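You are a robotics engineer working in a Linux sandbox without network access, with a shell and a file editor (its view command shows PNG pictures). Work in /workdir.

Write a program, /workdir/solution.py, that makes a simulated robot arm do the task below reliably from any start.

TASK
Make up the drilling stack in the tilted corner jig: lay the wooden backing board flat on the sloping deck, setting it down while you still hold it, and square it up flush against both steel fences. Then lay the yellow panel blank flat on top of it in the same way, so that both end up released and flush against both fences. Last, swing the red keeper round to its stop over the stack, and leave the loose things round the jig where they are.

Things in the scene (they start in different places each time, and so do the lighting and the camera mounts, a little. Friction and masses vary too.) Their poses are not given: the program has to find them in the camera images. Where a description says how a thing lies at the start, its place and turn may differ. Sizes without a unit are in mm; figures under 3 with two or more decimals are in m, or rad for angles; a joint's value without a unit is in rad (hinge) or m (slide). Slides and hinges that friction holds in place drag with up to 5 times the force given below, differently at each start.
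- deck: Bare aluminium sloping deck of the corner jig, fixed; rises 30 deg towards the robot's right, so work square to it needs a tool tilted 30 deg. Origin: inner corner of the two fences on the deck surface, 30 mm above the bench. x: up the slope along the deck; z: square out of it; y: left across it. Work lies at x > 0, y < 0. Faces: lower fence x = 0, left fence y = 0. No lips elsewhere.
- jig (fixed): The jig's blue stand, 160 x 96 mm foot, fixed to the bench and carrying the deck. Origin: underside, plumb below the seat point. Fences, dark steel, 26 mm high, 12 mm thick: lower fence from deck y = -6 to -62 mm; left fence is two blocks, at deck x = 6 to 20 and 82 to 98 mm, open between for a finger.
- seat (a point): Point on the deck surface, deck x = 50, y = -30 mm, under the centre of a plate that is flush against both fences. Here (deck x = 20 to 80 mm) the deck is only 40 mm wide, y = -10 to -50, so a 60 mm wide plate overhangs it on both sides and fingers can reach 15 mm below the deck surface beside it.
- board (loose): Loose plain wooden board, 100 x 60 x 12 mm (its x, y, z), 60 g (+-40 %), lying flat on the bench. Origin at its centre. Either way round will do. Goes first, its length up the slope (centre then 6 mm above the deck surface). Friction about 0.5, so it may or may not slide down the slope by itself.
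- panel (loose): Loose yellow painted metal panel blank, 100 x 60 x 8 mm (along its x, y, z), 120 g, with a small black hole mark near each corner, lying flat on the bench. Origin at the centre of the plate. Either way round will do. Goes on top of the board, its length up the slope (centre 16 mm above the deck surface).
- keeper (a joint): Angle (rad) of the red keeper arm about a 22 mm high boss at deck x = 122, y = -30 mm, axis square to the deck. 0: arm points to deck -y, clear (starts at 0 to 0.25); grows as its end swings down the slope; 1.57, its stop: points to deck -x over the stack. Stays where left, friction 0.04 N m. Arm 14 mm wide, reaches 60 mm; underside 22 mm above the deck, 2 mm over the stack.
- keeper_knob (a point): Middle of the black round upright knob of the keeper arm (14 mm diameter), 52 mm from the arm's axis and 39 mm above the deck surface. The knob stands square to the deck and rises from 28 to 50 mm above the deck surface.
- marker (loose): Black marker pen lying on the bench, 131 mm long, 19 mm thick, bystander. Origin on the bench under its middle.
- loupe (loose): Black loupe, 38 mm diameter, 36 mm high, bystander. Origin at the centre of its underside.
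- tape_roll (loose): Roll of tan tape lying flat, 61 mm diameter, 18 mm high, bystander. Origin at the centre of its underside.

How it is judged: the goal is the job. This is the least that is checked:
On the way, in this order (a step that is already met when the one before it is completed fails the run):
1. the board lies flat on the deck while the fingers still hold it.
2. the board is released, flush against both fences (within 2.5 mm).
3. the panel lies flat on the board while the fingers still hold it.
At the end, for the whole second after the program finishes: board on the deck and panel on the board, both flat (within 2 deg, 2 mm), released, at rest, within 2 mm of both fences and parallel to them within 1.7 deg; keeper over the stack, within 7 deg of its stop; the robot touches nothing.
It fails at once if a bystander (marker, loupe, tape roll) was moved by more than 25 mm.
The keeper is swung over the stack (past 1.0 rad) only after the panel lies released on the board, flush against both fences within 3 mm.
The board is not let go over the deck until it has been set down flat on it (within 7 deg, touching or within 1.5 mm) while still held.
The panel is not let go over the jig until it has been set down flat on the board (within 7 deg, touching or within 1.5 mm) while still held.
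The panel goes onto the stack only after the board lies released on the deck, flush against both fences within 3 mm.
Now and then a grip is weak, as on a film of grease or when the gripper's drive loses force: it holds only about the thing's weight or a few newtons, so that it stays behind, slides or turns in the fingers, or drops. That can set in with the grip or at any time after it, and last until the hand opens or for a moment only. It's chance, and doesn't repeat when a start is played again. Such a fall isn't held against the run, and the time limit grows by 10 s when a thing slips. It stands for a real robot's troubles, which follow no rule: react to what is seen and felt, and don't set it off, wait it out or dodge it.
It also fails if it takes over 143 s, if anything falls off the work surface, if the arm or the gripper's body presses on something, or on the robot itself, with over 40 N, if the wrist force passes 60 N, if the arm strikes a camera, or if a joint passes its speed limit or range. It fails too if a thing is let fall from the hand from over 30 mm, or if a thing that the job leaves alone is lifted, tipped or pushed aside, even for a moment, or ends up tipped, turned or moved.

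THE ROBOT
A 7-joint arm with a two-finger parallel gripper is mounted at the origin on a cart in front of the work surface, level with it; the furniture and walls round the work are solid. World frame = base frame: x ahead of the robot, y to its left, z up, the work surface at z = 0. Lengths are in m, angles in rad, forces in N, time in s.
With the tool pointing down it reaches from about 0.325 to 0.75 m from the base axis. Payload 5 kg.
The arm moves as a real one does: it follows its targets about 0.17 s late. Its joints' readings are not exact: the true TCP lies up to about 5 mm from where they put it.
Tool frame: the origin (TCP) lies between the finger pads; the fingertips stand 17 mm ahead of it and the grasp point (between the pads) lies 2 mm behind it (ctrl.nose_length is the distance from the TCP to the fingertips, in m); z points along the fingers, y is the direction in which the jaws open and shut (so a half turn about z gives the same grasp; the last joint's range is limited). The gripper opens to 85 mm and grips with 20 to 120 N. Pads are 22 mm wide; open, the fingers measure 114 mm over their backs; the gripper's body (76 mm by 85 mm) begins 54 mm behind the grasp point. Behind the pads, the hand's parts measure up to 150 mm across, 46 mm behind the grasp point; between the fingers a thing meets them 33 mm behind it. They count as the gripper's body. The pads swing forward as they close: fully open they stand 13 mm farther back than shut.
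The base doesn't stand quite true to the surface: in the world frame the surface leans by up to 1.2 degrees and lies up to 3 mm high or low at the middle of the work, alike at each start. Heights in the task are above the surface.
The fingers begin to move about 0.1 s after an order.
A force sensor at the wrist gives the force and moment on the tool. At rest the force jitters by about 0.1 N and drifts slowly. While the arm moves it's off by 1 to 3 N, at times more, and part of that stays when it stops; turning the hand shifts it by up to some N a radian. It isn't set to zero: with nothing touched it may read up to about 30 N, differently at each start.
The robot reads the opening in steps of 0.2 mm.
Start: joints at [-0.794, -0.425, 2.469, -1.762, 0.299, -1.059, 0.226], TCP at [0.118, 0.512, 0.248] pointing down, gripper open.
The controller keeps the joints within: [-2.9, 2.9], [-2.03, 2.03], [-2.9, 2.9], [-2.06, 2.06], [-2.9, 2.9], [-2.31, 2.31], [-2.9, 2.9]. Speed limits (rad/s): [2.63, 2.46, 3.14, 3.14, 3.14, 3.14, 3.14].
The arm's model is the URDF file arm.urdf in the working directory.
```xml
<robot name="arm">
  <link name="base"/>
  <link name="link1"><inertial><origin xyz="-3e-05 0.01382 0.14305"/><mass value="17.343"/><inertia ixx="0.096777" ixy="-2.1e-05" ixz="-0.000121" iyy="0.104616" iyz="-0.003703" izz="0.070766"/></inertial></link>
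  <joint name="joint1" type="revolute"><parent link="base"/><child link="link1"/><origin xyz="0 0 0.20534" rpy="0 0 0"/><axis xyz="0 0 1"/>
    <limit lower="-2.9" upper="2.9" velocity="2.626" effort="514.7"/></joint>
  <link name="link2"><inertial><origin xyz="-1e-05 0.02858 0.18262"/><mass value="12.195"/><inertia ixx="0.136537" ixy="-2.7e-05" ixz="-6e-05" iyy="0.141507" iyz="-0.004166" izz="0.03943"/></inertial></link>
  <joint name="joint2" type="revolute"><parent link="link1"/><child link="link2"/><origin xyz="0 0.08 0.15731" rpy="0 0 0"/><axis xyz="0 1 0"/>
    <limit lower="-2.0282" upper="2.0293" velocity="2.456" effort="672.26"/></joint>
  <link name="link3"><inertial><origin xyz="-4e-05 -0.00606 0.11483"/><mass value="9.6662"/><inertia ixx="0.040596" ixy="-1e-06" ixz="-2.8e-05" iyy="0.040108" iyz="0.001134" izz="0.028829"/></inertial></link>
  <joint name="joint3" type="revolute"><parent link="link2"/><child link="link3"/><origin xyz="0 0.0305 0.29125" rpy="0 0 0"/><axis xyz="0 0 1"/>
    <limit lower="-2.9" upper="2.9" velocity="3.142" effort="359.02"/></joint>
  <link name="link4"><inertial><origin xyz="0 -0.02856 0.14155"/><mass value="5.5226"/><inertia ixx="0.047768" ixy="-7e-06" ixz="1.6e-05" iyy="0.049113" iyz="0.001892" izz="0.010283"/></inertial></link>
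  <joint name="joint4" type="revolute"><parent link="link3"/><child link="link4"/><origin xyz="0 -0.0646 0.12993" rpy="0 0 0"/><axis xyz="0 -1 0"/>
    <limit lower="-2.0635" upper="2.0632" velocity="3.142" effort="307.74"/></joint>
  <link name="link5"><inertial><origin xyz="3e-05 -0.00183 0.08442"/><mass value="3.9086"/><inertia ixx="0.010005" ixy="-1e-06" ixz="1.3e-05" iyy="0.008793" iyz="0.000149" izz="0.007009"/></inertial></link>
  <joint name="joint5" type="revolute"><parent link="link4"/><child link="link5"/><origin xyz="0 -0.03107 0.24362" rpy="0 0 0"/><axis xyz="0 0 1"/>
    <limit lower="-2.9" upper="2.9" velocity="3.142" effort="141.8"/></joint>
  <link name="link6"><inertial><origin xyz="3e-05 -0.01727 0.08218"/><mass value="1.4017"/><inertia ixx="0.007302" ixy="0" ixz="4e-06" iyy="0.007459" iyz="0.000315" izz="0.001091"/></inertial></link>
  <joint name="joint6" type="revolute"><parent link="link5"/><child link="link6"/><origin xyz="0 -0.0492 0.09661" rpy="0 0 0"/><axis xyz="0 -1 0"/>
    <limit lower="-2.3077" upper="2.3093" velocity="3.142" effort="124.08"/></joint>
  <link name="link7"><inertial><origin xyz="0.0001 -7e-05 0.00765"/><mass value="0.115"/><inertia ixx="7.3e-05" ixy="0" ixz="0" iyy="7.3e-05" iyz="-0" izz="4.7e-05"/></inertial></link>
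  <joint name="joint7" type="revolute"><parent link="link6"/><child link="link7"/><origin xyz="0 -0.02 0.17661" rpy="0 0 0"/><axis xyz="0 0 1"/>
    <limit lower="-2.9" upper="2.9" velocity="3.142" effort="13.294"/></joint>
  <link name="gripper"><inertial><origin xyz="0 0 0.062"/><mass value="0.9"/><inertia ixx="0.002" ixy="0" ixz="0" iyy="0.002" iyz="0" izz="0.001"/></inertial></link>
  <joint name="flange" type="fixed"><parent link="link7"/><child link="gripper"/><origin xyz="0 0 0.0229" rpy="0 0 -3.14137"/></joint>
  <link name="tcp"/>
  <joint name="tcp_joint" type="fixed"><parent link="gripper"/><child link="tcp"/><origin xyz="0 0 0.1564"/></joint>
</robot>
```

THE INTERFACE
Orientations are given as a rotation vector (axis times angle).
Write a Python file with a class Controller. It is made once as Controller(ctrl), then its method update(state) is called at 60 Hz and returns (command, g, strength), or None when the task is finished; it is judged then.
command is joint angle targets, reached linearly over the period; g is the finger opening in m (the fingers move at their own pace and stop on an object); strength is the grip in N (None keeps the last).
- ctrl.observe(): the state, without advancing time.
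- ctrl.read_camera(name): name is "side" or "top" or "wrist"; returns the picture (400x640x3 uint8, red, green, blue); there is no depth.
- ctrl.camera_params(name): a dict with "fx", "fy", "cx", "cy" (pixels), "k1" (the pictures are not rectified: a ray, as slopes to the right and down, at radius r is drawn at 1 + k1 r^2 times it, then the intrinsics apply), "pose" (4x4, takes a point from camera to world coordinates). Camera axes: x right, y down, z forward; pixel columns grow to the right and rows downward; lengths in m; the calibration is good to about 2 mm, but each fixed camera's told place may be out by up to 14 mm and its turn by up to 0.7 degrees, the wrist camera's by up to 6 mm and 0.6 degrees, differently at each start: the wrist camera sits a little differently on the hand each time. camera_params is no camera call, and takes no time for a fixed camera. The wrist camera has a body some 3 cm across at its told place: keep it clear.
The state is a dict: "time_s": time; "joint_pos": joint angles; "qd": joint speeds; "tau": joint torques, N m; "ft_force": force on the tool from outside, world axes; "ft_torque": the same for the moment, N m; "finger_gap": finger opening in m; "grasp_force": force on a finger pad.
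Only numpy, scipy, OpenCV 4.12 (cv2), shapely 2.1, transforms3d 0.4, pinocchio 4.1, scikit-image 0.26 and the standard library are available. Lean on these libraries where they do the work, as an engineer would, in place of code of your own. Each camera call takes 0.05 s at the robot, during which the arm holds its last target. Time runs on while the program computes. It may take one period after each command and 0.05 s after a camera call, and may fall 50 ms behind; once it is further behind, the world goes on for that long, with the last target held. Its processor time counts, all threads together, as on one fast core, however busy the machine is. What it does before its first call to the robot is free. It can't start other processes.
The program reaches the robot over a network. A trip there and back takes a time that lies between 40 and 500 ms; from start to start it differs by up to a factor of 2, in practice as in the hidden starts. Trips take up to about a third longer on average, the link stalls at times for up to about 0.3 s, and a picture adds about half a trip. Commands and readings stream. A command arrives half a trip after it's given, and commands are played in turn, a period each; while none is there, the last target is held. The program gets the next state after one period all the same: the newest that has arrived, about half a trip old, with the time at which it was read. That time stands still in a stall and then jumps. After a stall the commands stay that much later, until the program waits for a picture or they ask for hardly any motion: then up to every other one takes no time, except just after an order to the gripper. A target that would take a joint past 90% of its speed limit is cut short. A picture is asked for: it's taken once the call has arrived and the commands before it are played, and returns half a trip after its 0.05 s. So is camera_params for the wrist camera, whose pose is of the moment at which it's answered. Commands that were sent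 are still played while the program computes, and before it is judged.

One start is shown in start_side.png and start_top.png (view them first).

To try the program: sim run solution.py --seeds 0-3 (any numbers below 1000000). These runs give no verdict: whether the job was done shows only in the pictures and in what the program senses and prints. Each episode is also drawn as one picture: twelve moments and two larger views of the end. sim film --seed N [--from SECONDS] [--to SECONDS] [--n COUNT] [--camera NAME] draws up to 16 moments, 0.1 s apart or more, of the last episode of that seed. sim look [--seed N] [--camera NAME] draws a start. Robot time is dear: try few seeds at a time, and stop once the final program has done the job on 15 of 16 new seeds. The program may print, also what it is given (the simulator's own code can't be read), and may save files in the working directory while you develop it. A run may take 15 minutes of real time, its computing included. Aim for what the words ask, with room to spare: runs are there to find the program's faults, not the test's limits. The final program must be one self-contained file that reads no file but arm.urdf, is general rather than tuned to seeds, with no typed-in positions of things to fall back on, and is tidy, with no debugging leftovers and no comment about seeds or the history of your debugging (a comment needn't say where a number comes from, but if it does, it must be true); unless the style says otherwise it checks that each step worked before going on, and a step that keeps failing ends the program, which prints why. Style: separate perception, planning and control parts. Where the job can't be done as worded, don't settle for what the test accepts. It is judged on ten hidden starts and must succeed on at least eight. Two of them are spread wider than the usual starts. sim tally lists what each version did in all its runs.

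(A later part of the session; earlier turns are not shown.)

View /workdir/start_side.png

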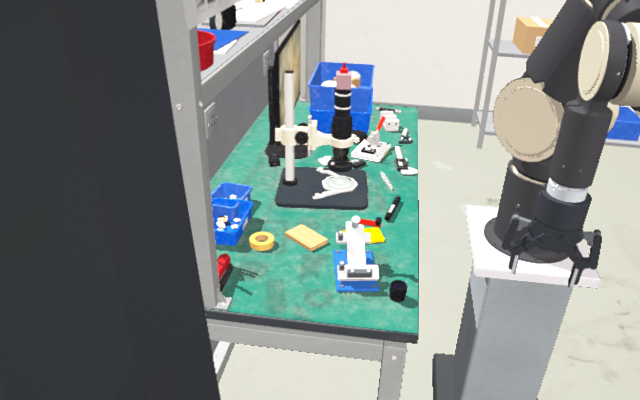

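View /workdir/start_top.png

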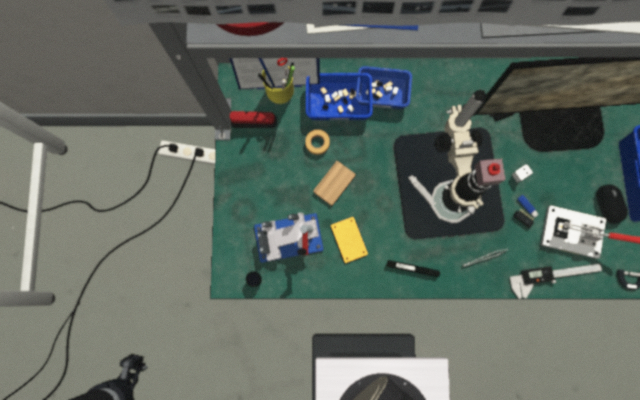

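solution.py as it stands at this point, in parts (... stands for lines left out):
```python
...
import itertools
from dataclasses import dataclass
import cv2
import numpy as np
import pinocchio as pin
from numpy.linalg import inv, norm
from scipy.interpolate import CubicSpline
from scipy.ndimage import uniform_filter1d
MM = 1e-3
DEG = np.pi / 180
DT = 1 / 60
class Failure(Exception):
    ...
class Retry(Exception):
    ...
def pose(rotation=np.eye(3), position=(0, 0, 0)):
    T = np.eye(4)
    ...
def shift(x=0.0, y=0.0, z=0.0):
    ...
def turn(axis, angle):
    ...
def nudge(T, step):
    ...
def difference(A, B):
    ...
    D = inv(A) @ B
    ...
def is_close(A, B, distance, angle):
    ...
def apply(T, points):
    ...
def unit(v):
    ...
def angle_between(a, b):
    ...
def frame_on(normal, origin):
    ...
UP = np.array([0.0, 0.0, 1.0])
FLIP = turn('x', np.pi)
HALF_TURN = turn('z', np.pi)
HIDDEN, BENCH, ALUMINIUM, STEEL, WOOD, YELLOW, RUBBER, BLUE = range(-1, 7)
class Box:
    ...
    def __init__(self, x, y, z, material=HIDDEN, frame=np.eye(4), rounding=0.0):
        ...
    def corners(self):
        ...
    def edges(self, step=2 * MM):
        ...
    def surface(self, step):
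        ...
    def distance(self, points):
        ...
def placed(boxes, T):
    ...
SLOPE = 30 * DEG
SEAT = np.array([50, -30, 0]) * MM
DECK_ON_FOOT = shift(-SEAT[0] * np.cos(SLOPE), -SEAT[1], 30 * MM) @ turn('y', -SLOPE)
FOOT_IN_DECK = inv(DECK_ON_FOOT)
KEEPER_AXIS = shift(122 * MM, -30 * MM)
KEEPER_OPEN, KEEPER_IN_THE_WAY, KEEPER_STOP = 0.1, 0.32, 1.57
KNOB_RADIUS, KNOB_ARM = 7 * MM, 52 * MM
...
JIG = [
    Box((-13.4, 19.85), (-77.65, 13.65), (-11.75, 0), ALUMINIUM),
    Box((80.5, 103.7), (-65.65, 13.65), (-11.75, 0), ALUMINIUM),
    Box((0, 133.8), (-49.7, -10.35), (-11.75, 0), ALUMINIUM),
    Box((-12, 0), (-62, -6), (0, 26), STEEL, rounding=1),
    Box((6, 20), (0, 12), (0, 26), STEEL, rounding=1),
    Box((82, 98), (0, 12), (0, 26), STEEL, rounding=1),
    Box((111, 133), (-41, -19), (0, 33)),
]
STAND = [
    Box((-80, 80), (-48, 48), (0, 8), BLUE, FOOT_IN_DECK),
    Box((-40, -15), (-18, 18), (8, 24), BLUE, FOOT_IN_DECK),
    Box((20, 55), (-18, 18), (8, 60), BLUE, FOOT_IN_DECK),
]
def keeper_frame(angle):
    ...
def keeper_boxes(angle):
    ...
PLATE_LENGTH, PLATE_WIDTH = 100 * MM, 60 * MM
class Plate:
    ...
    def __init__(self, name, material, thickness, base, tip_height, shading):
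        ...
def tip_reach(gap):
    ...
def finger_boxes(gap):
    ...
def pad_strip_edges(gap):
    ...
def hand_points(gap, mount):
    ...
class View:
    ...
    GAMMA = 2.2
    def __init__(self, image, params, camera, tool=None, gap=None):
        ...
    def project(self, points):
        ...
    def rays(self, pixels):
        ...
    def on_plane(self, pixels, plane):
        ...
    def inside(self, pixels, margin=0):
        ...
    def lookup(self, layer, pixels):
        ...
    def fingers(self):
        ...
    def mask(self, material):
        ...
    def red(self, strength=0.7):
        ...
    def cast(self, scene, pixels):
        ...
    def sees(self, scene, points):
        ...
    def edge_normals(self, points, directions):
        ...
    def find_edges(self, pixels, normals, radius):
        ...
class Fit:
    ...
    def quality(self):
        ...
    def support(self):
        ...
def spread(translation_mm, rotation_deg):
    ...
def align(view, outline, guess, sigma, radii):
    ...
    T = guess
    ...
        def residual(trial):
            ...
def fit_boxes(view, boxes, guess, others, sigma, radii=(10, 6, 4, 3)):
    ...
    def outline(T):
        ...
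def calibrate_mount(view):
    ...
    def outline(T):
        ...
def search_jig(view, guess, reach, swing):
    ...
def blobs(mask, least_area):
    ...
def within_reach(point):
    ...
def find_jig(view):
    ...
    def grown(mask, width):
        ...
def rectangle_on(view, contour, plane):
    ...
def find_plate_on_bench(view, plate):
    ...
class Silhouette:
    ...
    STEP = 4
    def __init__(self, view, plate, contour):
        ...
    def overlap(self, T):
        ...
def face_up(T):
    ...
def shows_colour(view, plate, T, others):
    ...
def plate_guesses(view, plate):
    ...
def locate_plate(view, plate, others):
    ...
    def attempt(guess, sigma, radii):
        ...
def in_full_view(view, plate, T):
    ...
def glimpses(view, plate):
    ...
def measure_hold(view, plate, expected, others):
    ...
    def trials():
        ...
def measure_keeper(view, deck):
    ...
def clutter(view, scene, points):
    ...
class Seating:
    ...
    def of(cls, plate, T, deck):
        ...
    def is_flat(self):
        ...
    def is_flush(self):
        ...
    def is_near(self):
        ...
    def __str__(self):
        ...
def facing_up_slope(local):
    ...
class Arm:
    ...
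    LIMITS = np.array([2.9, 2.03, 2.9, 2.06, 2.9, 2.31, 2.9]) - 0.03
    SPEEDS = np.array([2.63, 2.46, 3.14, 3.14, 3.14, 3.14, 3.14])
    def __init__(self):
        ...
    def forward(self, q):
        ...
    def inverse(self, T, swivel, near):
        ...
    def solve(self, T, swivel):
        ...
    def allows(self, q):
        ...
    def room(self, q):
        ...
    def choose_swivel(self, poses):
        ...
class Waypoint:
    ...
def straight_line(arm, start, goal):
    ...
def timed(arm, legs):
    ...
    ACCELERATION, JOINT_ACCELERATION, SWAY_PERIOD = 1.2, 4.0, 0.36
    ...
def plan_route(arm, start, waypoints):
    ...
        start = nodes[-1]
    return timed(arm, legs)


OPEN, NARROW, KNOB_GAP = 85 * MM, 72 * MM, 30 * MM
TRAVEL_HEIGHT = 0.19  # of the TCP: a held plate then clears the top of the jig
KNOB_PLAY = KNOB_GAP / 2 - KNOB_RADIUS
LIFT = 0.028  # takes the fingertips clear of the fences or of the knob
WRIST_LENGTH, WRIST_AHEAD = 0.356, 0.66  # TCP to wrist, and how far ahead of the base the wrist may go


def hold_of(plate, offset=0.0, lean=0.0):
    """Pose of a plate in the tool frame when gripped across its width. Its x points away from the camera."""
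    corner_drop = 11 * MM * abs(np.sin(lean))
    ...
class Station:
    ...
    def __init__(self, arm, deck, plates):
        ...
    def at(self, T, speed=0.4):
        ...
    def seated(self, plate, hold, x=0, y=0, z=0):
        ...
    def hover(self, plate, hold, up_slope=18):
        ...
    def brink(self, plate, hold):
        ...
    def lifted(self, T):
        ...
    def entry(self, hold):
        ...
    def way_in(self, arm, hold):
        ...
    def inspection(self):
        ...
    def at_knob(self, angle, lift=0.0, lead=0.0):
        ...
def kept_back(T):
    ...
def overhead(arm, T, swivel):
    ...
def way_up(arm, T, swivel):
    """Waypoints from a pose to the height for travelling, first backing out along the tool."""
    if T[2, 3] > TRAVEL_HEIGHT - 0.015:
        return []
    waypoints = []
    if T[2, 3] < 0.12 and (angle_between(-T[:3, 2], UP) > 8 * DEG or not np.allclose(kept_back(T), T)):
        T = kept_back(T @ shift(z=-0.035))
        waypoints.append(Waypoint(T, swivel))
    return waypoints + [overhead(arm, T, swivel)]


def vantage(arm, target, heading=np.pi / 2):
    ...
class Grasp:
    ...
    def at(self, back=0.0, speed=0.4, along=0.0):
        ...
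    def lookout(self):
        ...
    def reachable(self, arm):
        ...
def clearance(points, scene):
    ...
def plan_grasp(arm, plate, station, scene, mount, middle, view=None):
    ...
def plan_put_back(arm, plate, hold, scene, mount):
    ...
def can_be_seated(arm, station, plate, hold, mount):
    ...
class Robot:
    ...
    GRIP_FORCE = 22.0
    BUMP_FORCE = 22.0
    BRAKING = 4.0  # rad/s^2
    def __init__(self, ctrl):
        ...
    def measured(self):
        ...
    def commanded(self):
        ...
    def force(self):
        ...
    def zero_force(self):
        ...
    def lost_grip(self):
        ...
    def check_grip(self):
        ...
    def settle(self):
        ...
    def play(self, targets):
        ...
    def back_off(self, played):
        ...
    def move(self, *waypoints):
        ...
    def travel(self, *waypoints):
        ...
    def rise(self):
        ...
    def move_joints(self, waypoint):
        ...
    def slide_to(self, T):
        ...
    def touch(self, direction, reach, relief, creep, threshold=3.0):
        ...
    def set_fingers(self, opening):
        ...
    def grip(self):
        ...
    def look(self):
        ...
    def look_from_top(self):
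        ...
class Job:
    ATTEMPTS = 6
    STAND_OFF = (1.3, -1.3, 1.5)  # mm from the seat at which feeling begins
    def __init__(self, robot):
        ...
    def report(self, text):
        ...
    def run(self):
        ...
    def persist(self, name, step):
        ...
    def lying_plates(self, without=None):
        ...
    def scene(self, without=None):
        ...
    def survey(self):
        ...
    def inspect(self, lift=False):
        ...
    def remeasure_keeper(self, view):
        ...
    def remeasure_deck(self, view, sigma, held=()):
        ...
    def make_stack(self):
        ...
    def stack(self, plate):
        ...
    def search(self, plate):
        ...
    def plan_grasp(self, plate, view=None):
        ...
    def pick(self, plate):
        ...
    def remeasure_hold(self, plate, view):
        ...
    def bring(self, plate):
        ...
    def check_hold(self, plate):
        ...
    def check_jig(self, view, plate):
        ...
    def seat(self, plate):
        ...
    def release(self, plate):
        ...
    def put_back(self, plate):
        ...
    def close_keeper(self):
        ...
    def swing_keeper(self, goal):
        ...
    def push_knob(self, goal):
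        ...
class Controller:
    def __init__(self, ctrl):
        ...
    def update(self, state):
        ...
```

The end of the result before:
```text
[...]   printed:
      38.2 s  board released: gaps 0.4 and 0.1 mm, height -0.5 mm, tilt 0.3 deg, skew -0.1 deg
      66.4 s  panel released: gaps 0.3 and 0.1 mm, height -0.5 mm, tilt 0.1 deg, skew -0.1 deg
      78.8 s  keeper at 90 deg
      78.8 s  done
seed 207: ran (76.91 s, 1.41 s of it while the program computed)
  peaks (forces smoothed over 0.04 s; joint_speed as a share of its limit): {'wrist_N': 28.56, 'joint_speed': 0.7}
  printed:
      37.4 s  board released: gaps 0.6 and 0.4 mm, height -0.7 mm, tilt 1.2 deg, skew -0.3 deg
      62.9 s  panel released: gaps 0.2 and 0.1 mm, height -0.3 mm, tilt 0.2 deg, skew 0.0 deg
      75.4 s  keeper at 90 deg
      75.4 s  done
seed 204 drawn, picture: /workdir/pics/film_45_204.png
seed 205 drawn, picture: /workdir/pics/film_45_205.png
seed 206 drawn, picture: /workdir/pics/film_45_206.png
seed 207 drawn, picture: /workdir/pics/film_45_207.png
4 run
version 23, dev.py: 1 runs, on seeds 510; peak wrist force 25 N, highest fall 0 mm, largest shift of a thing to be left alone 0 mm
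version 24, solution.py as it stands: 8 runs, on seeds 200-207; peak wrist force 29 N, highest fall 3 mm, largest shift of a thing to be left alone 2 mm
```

```bash
cd /workdir; python - <<'EOF'
import subprocess,cv2,numpy as np
ims=[]
for s in range(200,208):
    p=subprocess.run(f'sim look --seed {s} --camera top',shell=True,capture_output=True,text=True).stdout.split()[-1]
    im=cv2.resize(cv2.imread(p)[110:310,200:440],None,fx=2,fy=2,interpolation=cv2.INTER_CUBIC);cv2.putText(im,str(s),(5,25),0,.8,(255,255,255),2);ims.append(im)
cv2.imwrite('m.png',np.vstack([np.hstack(ims[:4]),np.hstack(ims[4:])]))
EOF
```

View /workdir/m.png

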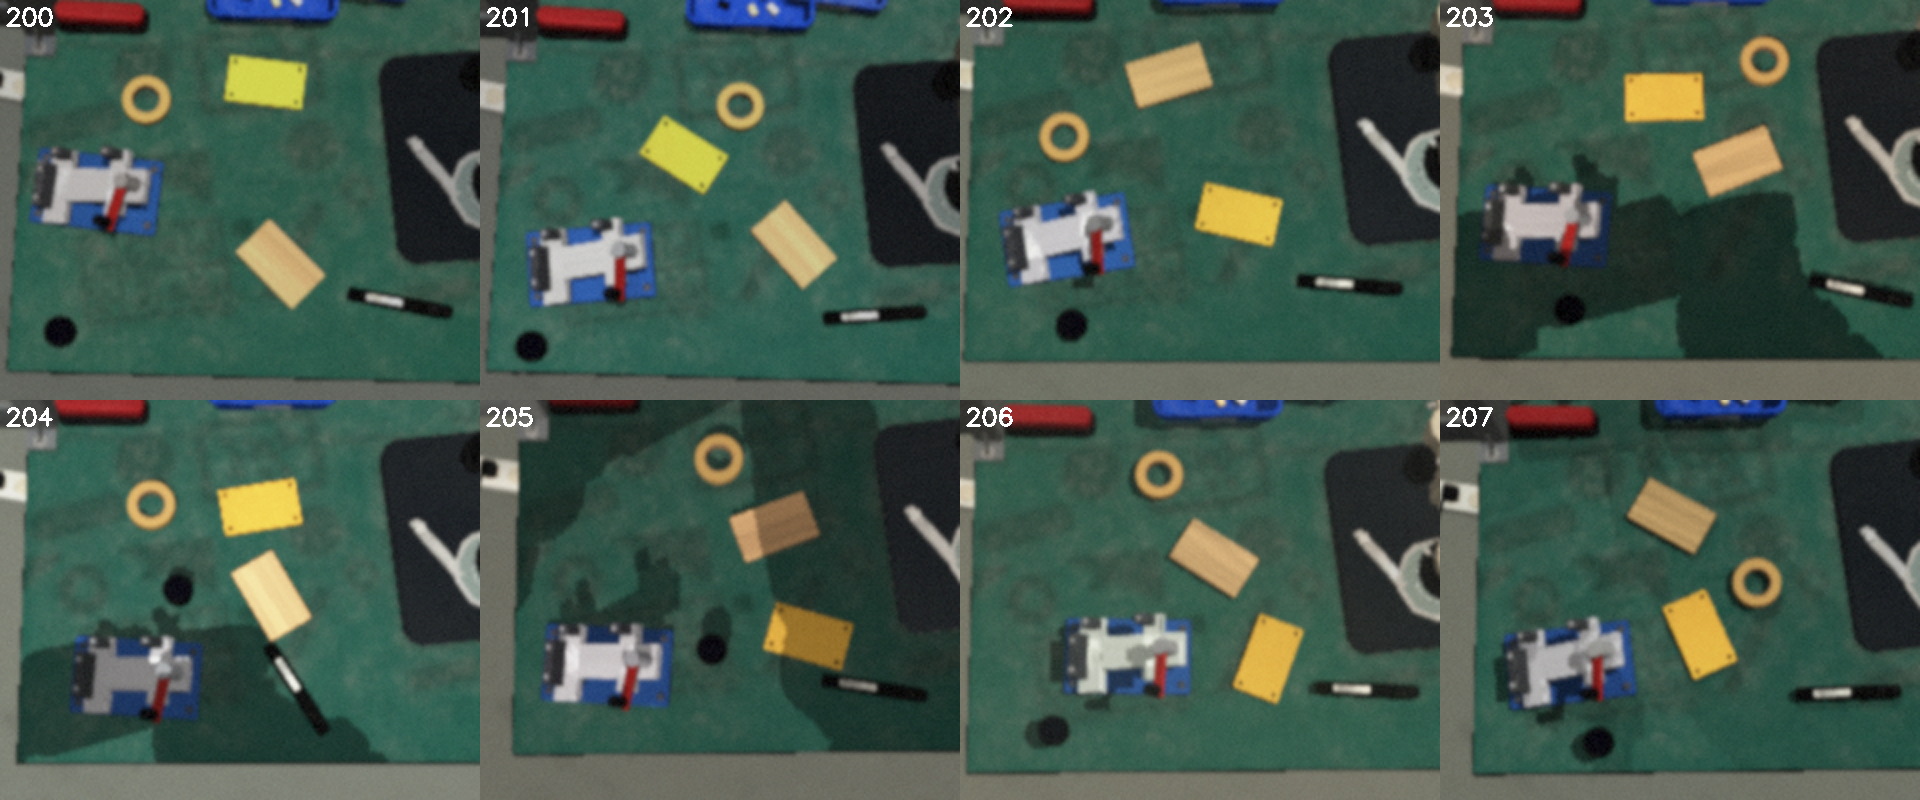

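```bash
cd /workdir; sim film --seed 204 --from 11.5 --to 17 --n 12 --camera wrist; sim film --seed 205 --from 36.5 --to 42.5 --n 12 --camera wrist
```

```text
picture: /workdir/pics/part_10_204.png
picture: /workdir/pics/part_11_205.png
```

View /workdir/pics/part_10_204.png

View /workdir/pics/part_11_205.png

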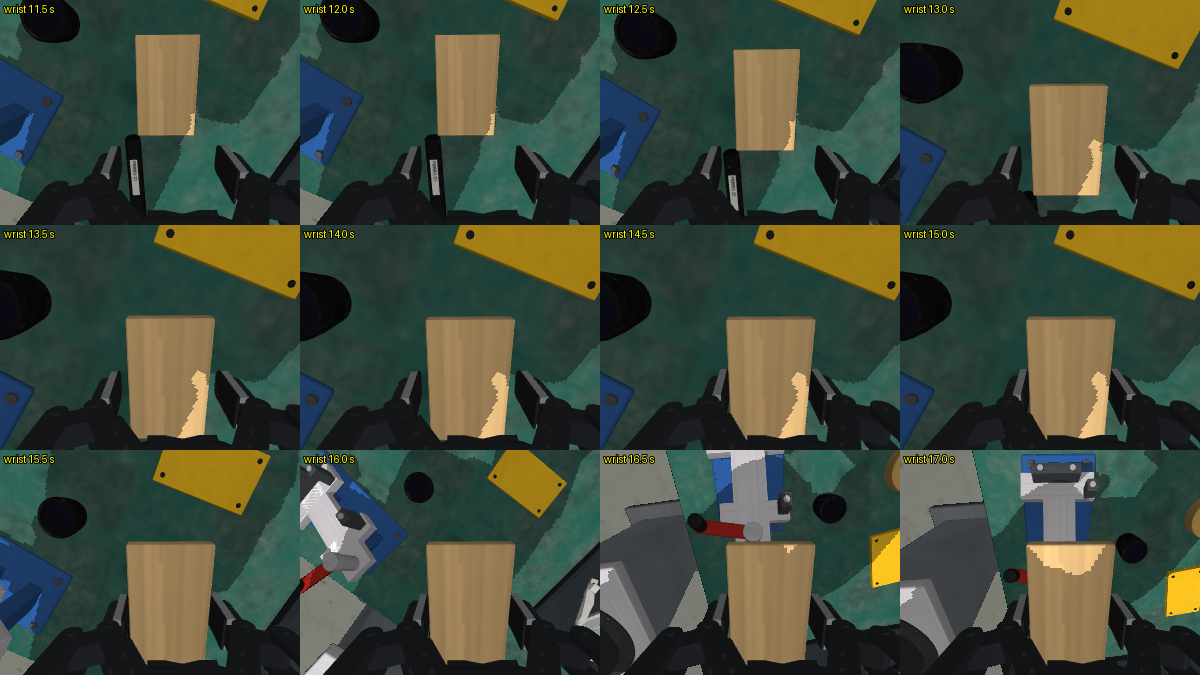

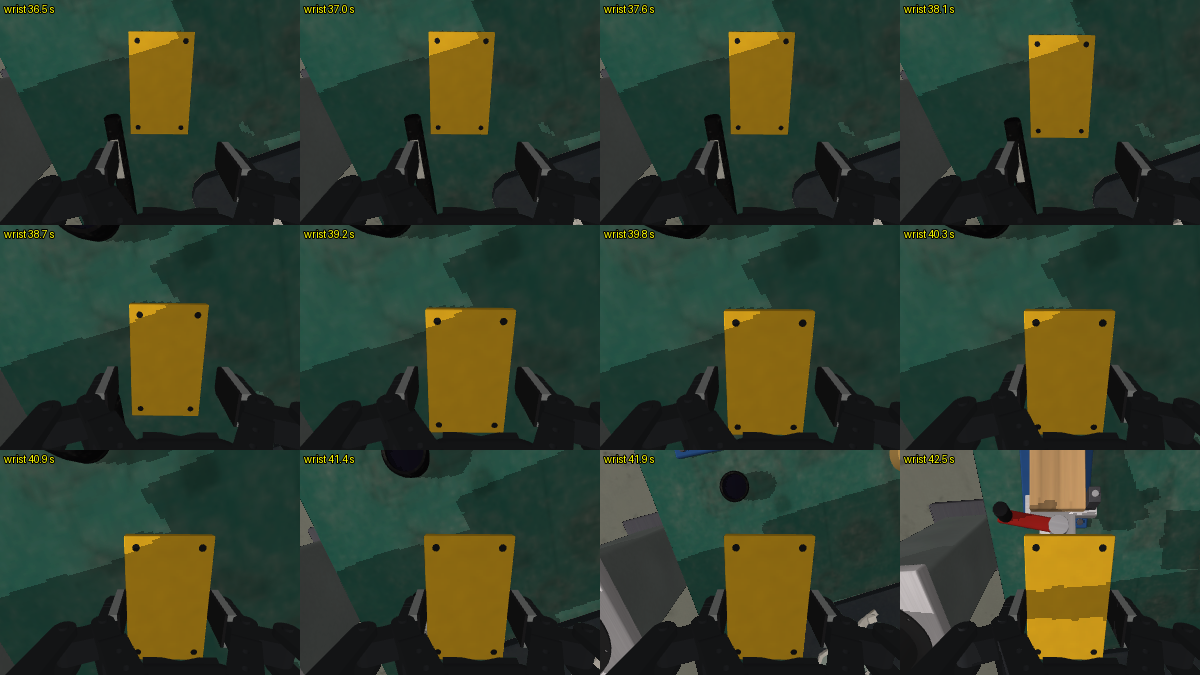

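```bash
cd /workdir; cat > t28.py <<'EOF'
import subprocess,cv2,numpy as np,sys
ims=[]
for s in range(int(sys.argv[1]),int(sys.argv[2])):
    p=subprocess.run(f'sim film --seed {s} --n 2 --camera top',shell=True,capture_output=True,text=True).stdout.split()[-1]
    im=cv2.imread(p);w=im.shape[1]//2;a,b=im[:,:w],im[:,w:2*w];print(s,im.shape)
    d=np.clip(128+2*(b.astype(int)-a),0,255).astype('u1');h=im.shape[0]
    d=cv2.resize(d[int(.1*h):int(.8*h),int(.28*w):int(.75*w)],(480,540));cv2.putText(d,str(s),(5,25),0,.8,(255,255,255),2);ims.append(d)
cv2.imwrite('m.png',np.vstack([np.hstack(ims[i:i+4]) for i in range(0,len(ims),4)]))
EOF
python t28.py 200 208
```

View /workdir/m.png

```text
200 (450, 1200, 3)
201 (450, 1200, 3)
202 (450, 1200, 3)
203 (450, 1200, 3)
204 (450, 1200, 3)
205 (450, 1200, 3)
206 (450, 1200, 3)
207 (450, 1200, 3)
```

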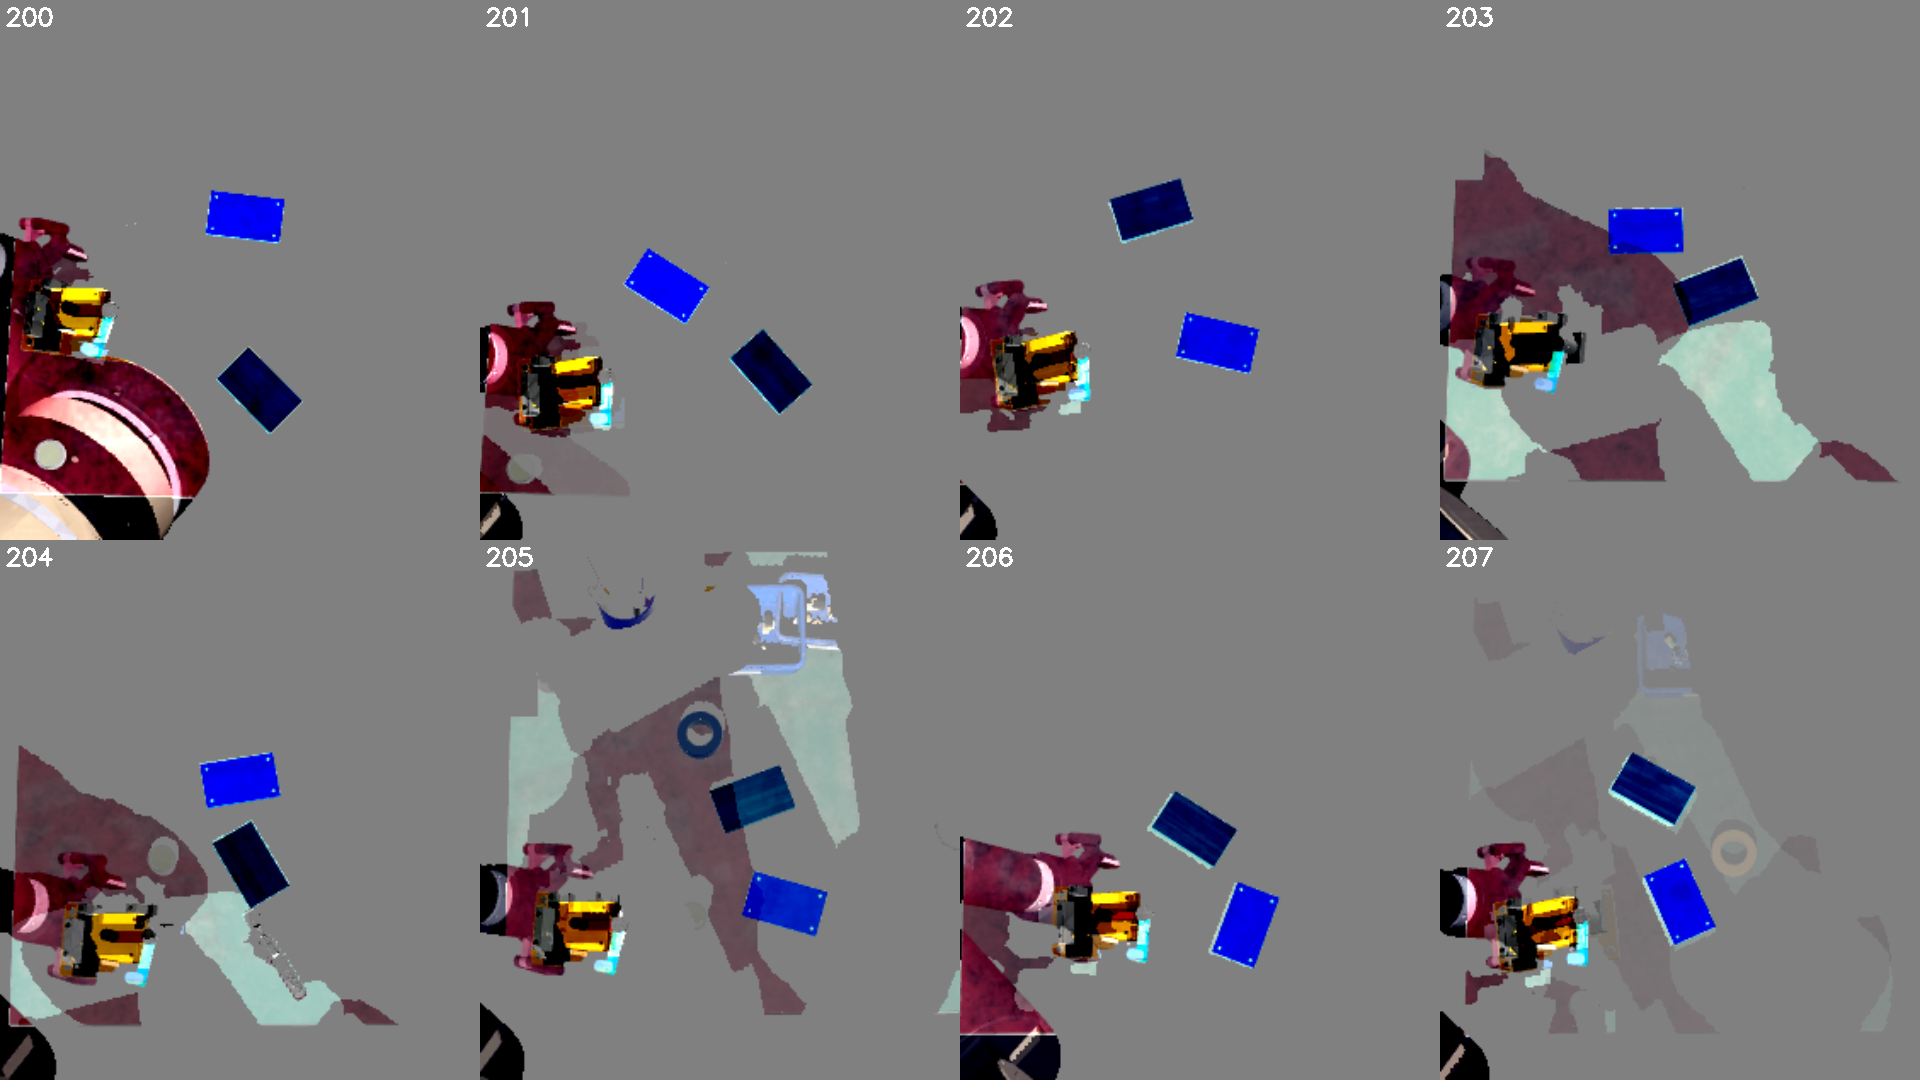

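```bash
cd /workdir; python - <<'EOF'
import subprocess,cv2,numpy as np
ims=[]
for a,b,c in ((0,2,'top'),(0,9,'top'),(9,22,'top'),(22,64,'top'),(13.5,14.4,'side'),(14.4,14.9,'side'),(14.9,15.2,'side'),(15.2,15.6,'side')):
    p=subprocess.run(f'sim film --seed 204 --from {a} --to {b} --n 2 --camera {c}',shell=True,capture_output=True,text=True).stdout.split()[-1]
    im=cv2.imread(p);w=im.shape[1]//2;A,B=im[:,:w],im[:,w:2*w]
    d=np.clip(128+3*(B.astype(int)-A),0,255).astype('u1')
    d=d[230:350,260:380] if c=='top' else d[190:310,290:410]
    d=cv2.resize(d,(480,480),interpolation=0);cv2.putText(d,f'{a}-{b}',(5,25),0,.8,(255,255,255),2);ims.append(d)
cv2.imwrite('m.png',np.vstack([np.hstack(ims[i:i+4]) for i in range(0,len(ims),4)]))
EOF
```

View /workdir/m.png

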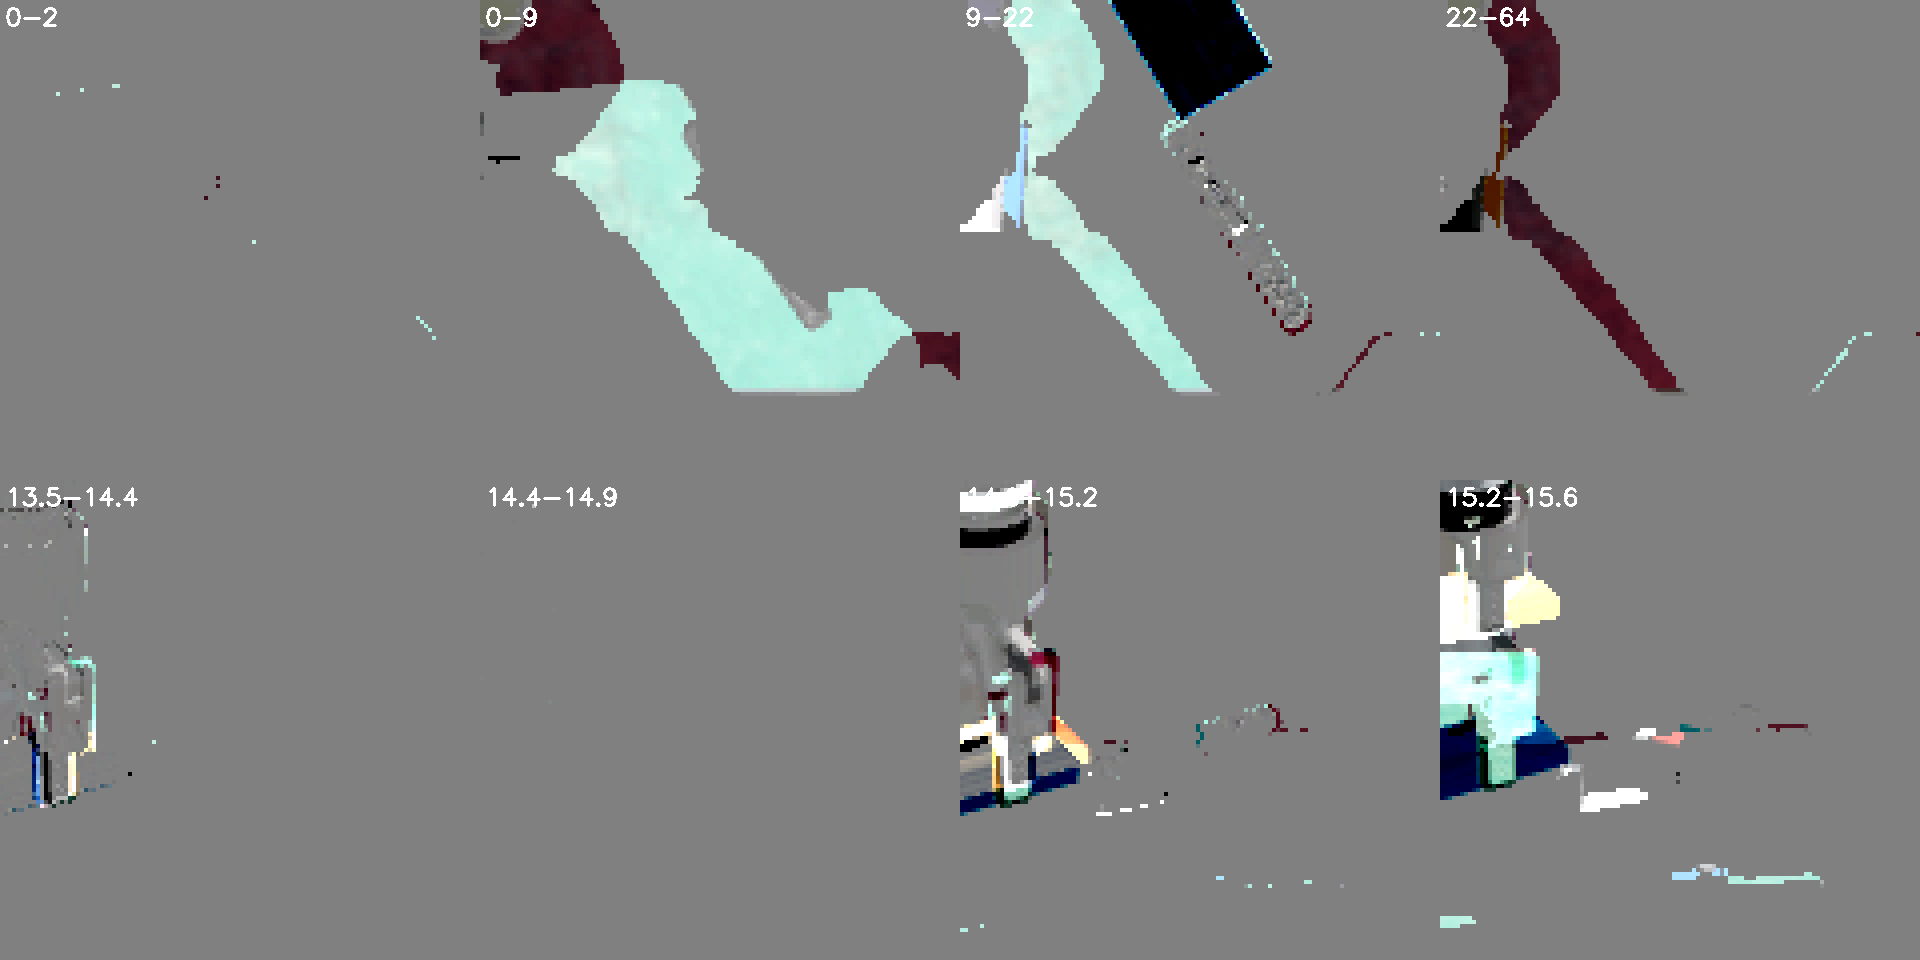

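```bash
cd /workdir; cat > t29.py <<'EOF'
from solution import *
import pickle,sys
np.set_printoptions(precision=1,suppress=True,linewidth=190)
arm=Arm()
for f in sys.argv[1:]:
    L,V=pickle.load(open('d/r%s.pkl'%f,'rb'))
    for i in range(1,len(L)):
        if 'grip' in L[i-1][3] and 'grip' not in L[i][3]:
            P=np.array([arm.forward(np.array(l[0]['joint_pos']))[:3,3] for l in L[i:i+150]]);C=np.array([arm.forward(l[1])[:3,3] for l in L[i:i+150]])
            P0=P[0].copy();P=(P-P0)*1e3;C=(C-C[0])*1e3
            print(f,P0[:2]*1e3,'meas',[P[np.argmax(P[:,2]>z),:2] for z in(3,10,20,36)],'cmd',[C[np.argmax(C[:,2]>z),:2] for z in(20,36)])
EOF
python t29.py 5843 5340 246 6911 6249 5942 1392 | sed 's/array//g'
```

```text
5843 [597.2  87.7] meas [([-1.4, -0.3]), ([-1.9, -0.5]), ([-1.7, -0.4]), ([-1.3, -0.4])] cmd [([0.3, 0.1]), ([0.5, 0.1])]
5843 [436.3 111.1] meas [([-0.3, -0.8]), ([-1.3, -1.6]), ([-1.6, -1.5]), ([-1.2, -0.6])] cmd [([0.2, 0.6]), ([0.4, 1. ])]
5340 [476.6 125.9] meas [([-1.8, -0.7]), ([-2.8, -1.2]), ([-2.6, -1.1]), ([-1.7, -0.9])] cmd [([0.4, 0.1]), ([0.6, 0.2])]
5340 [637.3  96.8] meas [([-1.8, -0.4]), ([-2.7, -0.7]), ([-2.4, -0.7]), ([-1.5, -0.5])] cmd [([0.3, 0.1]), ([0.5, 0.1])]
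246 [555.8   2.8] meas [([-1.9, -0.2]), ([-2.7, -0.3]), ([-2.4, -0.3]), ([-1.7, -0.2])] cmd [([0.3, 0. ]), ([0.6, 0.1])]
246 [427.8  14.7] meas [([-0.6, -1.3]), ([-1.7, -1.9]), ([-1.9, -1.7]), ([-1.6, -1. ])] cmd [([0.3, 0.6]), ([0.5, 1. ])]
6911 [453.3 130.1] meas [([-1.1, -0.5]), ([-1.6, -0.9]), ([-1.5, -0.9]), ([-1.3, -0.7])] cmd [([0.3, 0.4]), ([0.5, 0.7])]
6911 [463.1   0.6] meas [([-1.9, -0.2]), ([-3.3, -0.5]), ([-3.1, -0.5]), ([-2.3, -0.5])] cmd [([0.4, 0. ]), ([0.7, 0.1])]
6249 [510.1  32.5] meas [([-1.9, -0.4]), ([-3. , -0.6]), ([-2.7, -0.7]), ([-2. , -0.6])] cmd [([0.4, 0.1]), ([0.7, 0.1])]
6249 [444.3 159.4] meas [([-1.6, -0.9]), ([-2.8, -1.6]), ([-2.6, -1.7]), ([-1.8, -1.3])] cmd [([0.4, 0.2]), ([0.7, 0.3])]
5942 [581. 132.] meas [([-1.7, -0.7]), ([-2.8, -1.1]), ([-2.5, -1.2]), ([-1.3, -0.8])] cmd [([0.3, 0.1]), ([0.5, 0.2])]
5942 [477.2 126.1] meas [([-1.8, -0.8]), ([-2.8, -1.3]), ([-2.6, -1.4]), ([-1.7, -1. ])] cmd [([0.4, 0.1]), ([0.6, 0.2])]
1392 [517.2  73.3] meas [([-1.7, -0.4]), ([-3.2, -0.8]), ([-2.9, -0.8]), ([-1.5, -0.5])] cmd [([0.4, 0.1]), ([0.6, 0.2])]
1392 [636.8 114.5] meas [([-1.9, -0.6]), ([-2.7, -0.8]), ([-2.4, -0.8]), ([-1.3, -0.6])] cmd [([0.3, 0.1]), ([0.5, 0.1])]
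```

```bash
cd /workdir; python - <<'EOF'
s=open('solution.py').read()
a='''    waypoints = []
    if T[2, 3] < 0.12 and'''
assert s.count(a)==1
s=s.replace(a,'''    waypoints = []
    if T[2, 3] < 0.045:
        # A quick start would make the hand stray sideways, into whatever lies next to the plate.
        T = shift(z=LIFT) @ T
        waypoints.append(Waypoint(T, swivel, 0.05))
    if T[2, 3] < 0.12 and''')
s=s.replace("# takes the fingertips clear of the fences or of the knob","# takes the fingertips clear of the fences, the knob or things on the bench")
open('solution.py','w').write(s)
EOF
OMP_NUM_THREADS=1 python off.py "range(100)" | tail -6 | cut -c1-250
cat solution.py wrap.py > dev.py; sim run dev.py --seeds 204 | grep -v 'touch True\|mount \[\|drawn' | tee o.txt; python t29.py $(grep -o "log [0-9]*" o.txt | cut -c5-) | sed 's/array//g'; sim tally | tail -2
```

```text
28 [0.587 0.347] 0.22 [array([0.4  , 0.012]), array([0.653, 0.219])] lean 0 {'bring': (1.4, (11, array([-11. , -38. ,  11.9]), array([ 94.691, -31.204,  64.24 ])))} wx 0.667 v 0.71 []
[ 1.    34.911  0.058] [ 1.    39.35   0.165] [ 1.    31.85  -0.044]
seed 204: ran (80.38 s, 1.82 s of it while the program computed)
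  peaks (forces smoothed over 0.04 s; joint_speed as a share of its limit): {'wrist_N': 23.83, 'joint_speed': 0.7}
  printed:
          grip 14.4 s gap 59.5 [-1.78  3.54 22.21] hold [-0.   0.   8.4]
          hold [ 0.03  0.04 -0.22  0.05 -0.06 -0.03] 1.00 74
          hold [ 0.05 -0.04  0.1   0.01  0.02  0.14] 1.00 40
      27.5 s  board set down: height 0.4 mm, tilt 0.0 deg
      30.8 s  board released: gaps 0.1 and 0.0 mm, height -0.2 mm, tilt 0.1 deg, skew -0.0 deg
          grip 37.7 s gap 59.3 [-1.15  0.16  2.97] hold [-0.   0.   9.7]
      39.2 s  making the stack: the plate slipped out of the fingers
          grip 47.2 s gap 59.3 [-0.86 -0.32  0.88] hold [-0.   0.   9.7]
          hold [-0.63  0.08  0.21 -0.01  0.04  0.06] 1.00 77
          hold [-0.08  0.    0.14  0.01  0.01  0.  ] 1.00 61
          hold [-0.    0.    0.01 -0.02  0.03  0.02] 1.00 72
          hold [ 0.04 -0.1   0.05 -0.    0.02  0.11] 1.00 44
      65.0 s  panel set down: height 0.2 mm, tilt 0.1 deg
      68.2 s  panel released: gaps 0.1 and 0.1 mm, height -0.1 mm, tilt 0.1 deg, skew 0.0 deg
      78.8 s  keeper at 90 deg
      78.8 s  done
       log 1137 lean 0.0 swivel -2.220446049250313e-16 jig [0.43 0.32 0.03]
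1 run
1137 [502.4  99.1] meas [([-0.9, -0.3]), ([-0.9, -0.3]), ([-0.,  0.]), ([-1.7, -0.5])] cmd [([0., 0.]), ([0.1, 0. ])]
1137 [617.6 112.1] meas [([-1. , -0.3]), ([-0.8, -0.3]), ([ 0.1, -0.1]), ([-1.4, -0.5])] cmd [([0., 0.]), ([0.1, 0. ])]
1137 [617.4 111.5] meas [([-0.8, -0.3]), ([-0.7, -0.3]), ([ 0.2, -0.1]), ([-1.3, -0.2])] cmd [([0., 0.]), ([0.1, 0. ])]
version 25, dev.py: 1 runs, on seeds 204; peak wrist force 24 N, highest fall 8 mm, largest shift of a thing to be left alone 0 mm
The program as it stands hasn't run.
```

```bash
cd /workdir; md5sum solution.py; sim run solution.py --seeds 300-303 | grep -v "set down\|printed"; sim tally | tail -1
```

```text
6d29987232bbc4c346b14cfa49d13ee9  solution.py
seed 300: ran (108.01 s, 1.96 s of it while the program computed)
  peaks (forces smoothed over 0.04 s; joint_speed as a share of its limit): {'wrist_N': 29.5, 'joint_speed': 0.7}
      18.6 s  making the stack: the plate slipped out of the fingers
      30.1 s  making the stack: the plate slipped out of the fingers
      65.2 s  board released: gaps 0.4 and -0.1 mm, height -0.7 mm, tilt 0.2 deg, skew -0.0 deg
      94.6 s  panel released: gaps 0.2 and 0.0 mm, height -0.3 mm, tilt 0.4 deg, skew -0.1 deg
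     106.5 s  keeper at 90 deg
     106.5 s  done
seed 301: stopped at 88.03 s: the force at the wrist passed 60 N (88.03 s, 1.58 s of it while the program computed)
  peaks (forces smoothed over 0.04 s; joint_speed as a share of its limit): {'wrist_N': 61.3, 'joint_speed': 0.7}
      41.0 s  board released: gaps 0.3 and 0.1 mm, height -0.8 mm, tilt 1.2 deg, skew -0.3 deg
      71.8 s  panel released: gaps 0.2 and 0.0 mm, height -0.4 mm, tilt 0.7 deg, skew -0.2 deg
      83.6 s  closing the keeper: the keeper stands at 9 deg
seed 302: ran (74.71 s, 1.45 s of it while the program computed)
  peaks (forces smoothed over 0.04 s; joint_speed as a share of its limit): {'wrist_N': 26.14, 'joint_speed': 0.7}
      35.6 s  board released: gaps 0.2 and 0.1 mm, height -0.1 mm, tilt 0.5 deg, skew -0.0 deg
      61.6 s  panel released: gaps 0.1 and 0.1 mm, height -0.2 mm, tilt 0.4 deg, skew 0.0 deg
      73.2 s  keeper at 90 deg
      73.2 s  done
seed 303: ran (69.99 s, 1.48 s of it while the program computed)
  peaks (forces smoothed over 0.04 s; joint_speed as a share of its limit): {'wrist_N': 17.2, 'joint_speed': 0.7}
      32.7 s  board released: gaps 0.4 and 0.1 mm, height -0.5 mm, tilt 0.7 deg, skew 0.1 deg
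      57.6 s  panel released: gaps 0.3 and 0.1 mm, height -0.6 mm, tilt 0.3 deg, skew 0.1 deg
      68.5 s  keeper at 90 deg
      68.5 s  done
seed 300 drawn, picture: /workdir/pics/film_50_300.png
seed 301 drawn, picture: /workdir/pics/film_50_301.png
seed 302 drawn, picture: /workdir/pics/film_50_302.png
seed 303 drawn, picture: /workdir/pics/film_50_303.png
4 run
version 26, solution.py as it stands: 4 runs, on seeds 300-303; peak wrist force 61 N, highest fall 0 mm, largest shift of a thing to be left alone 0 mm
```

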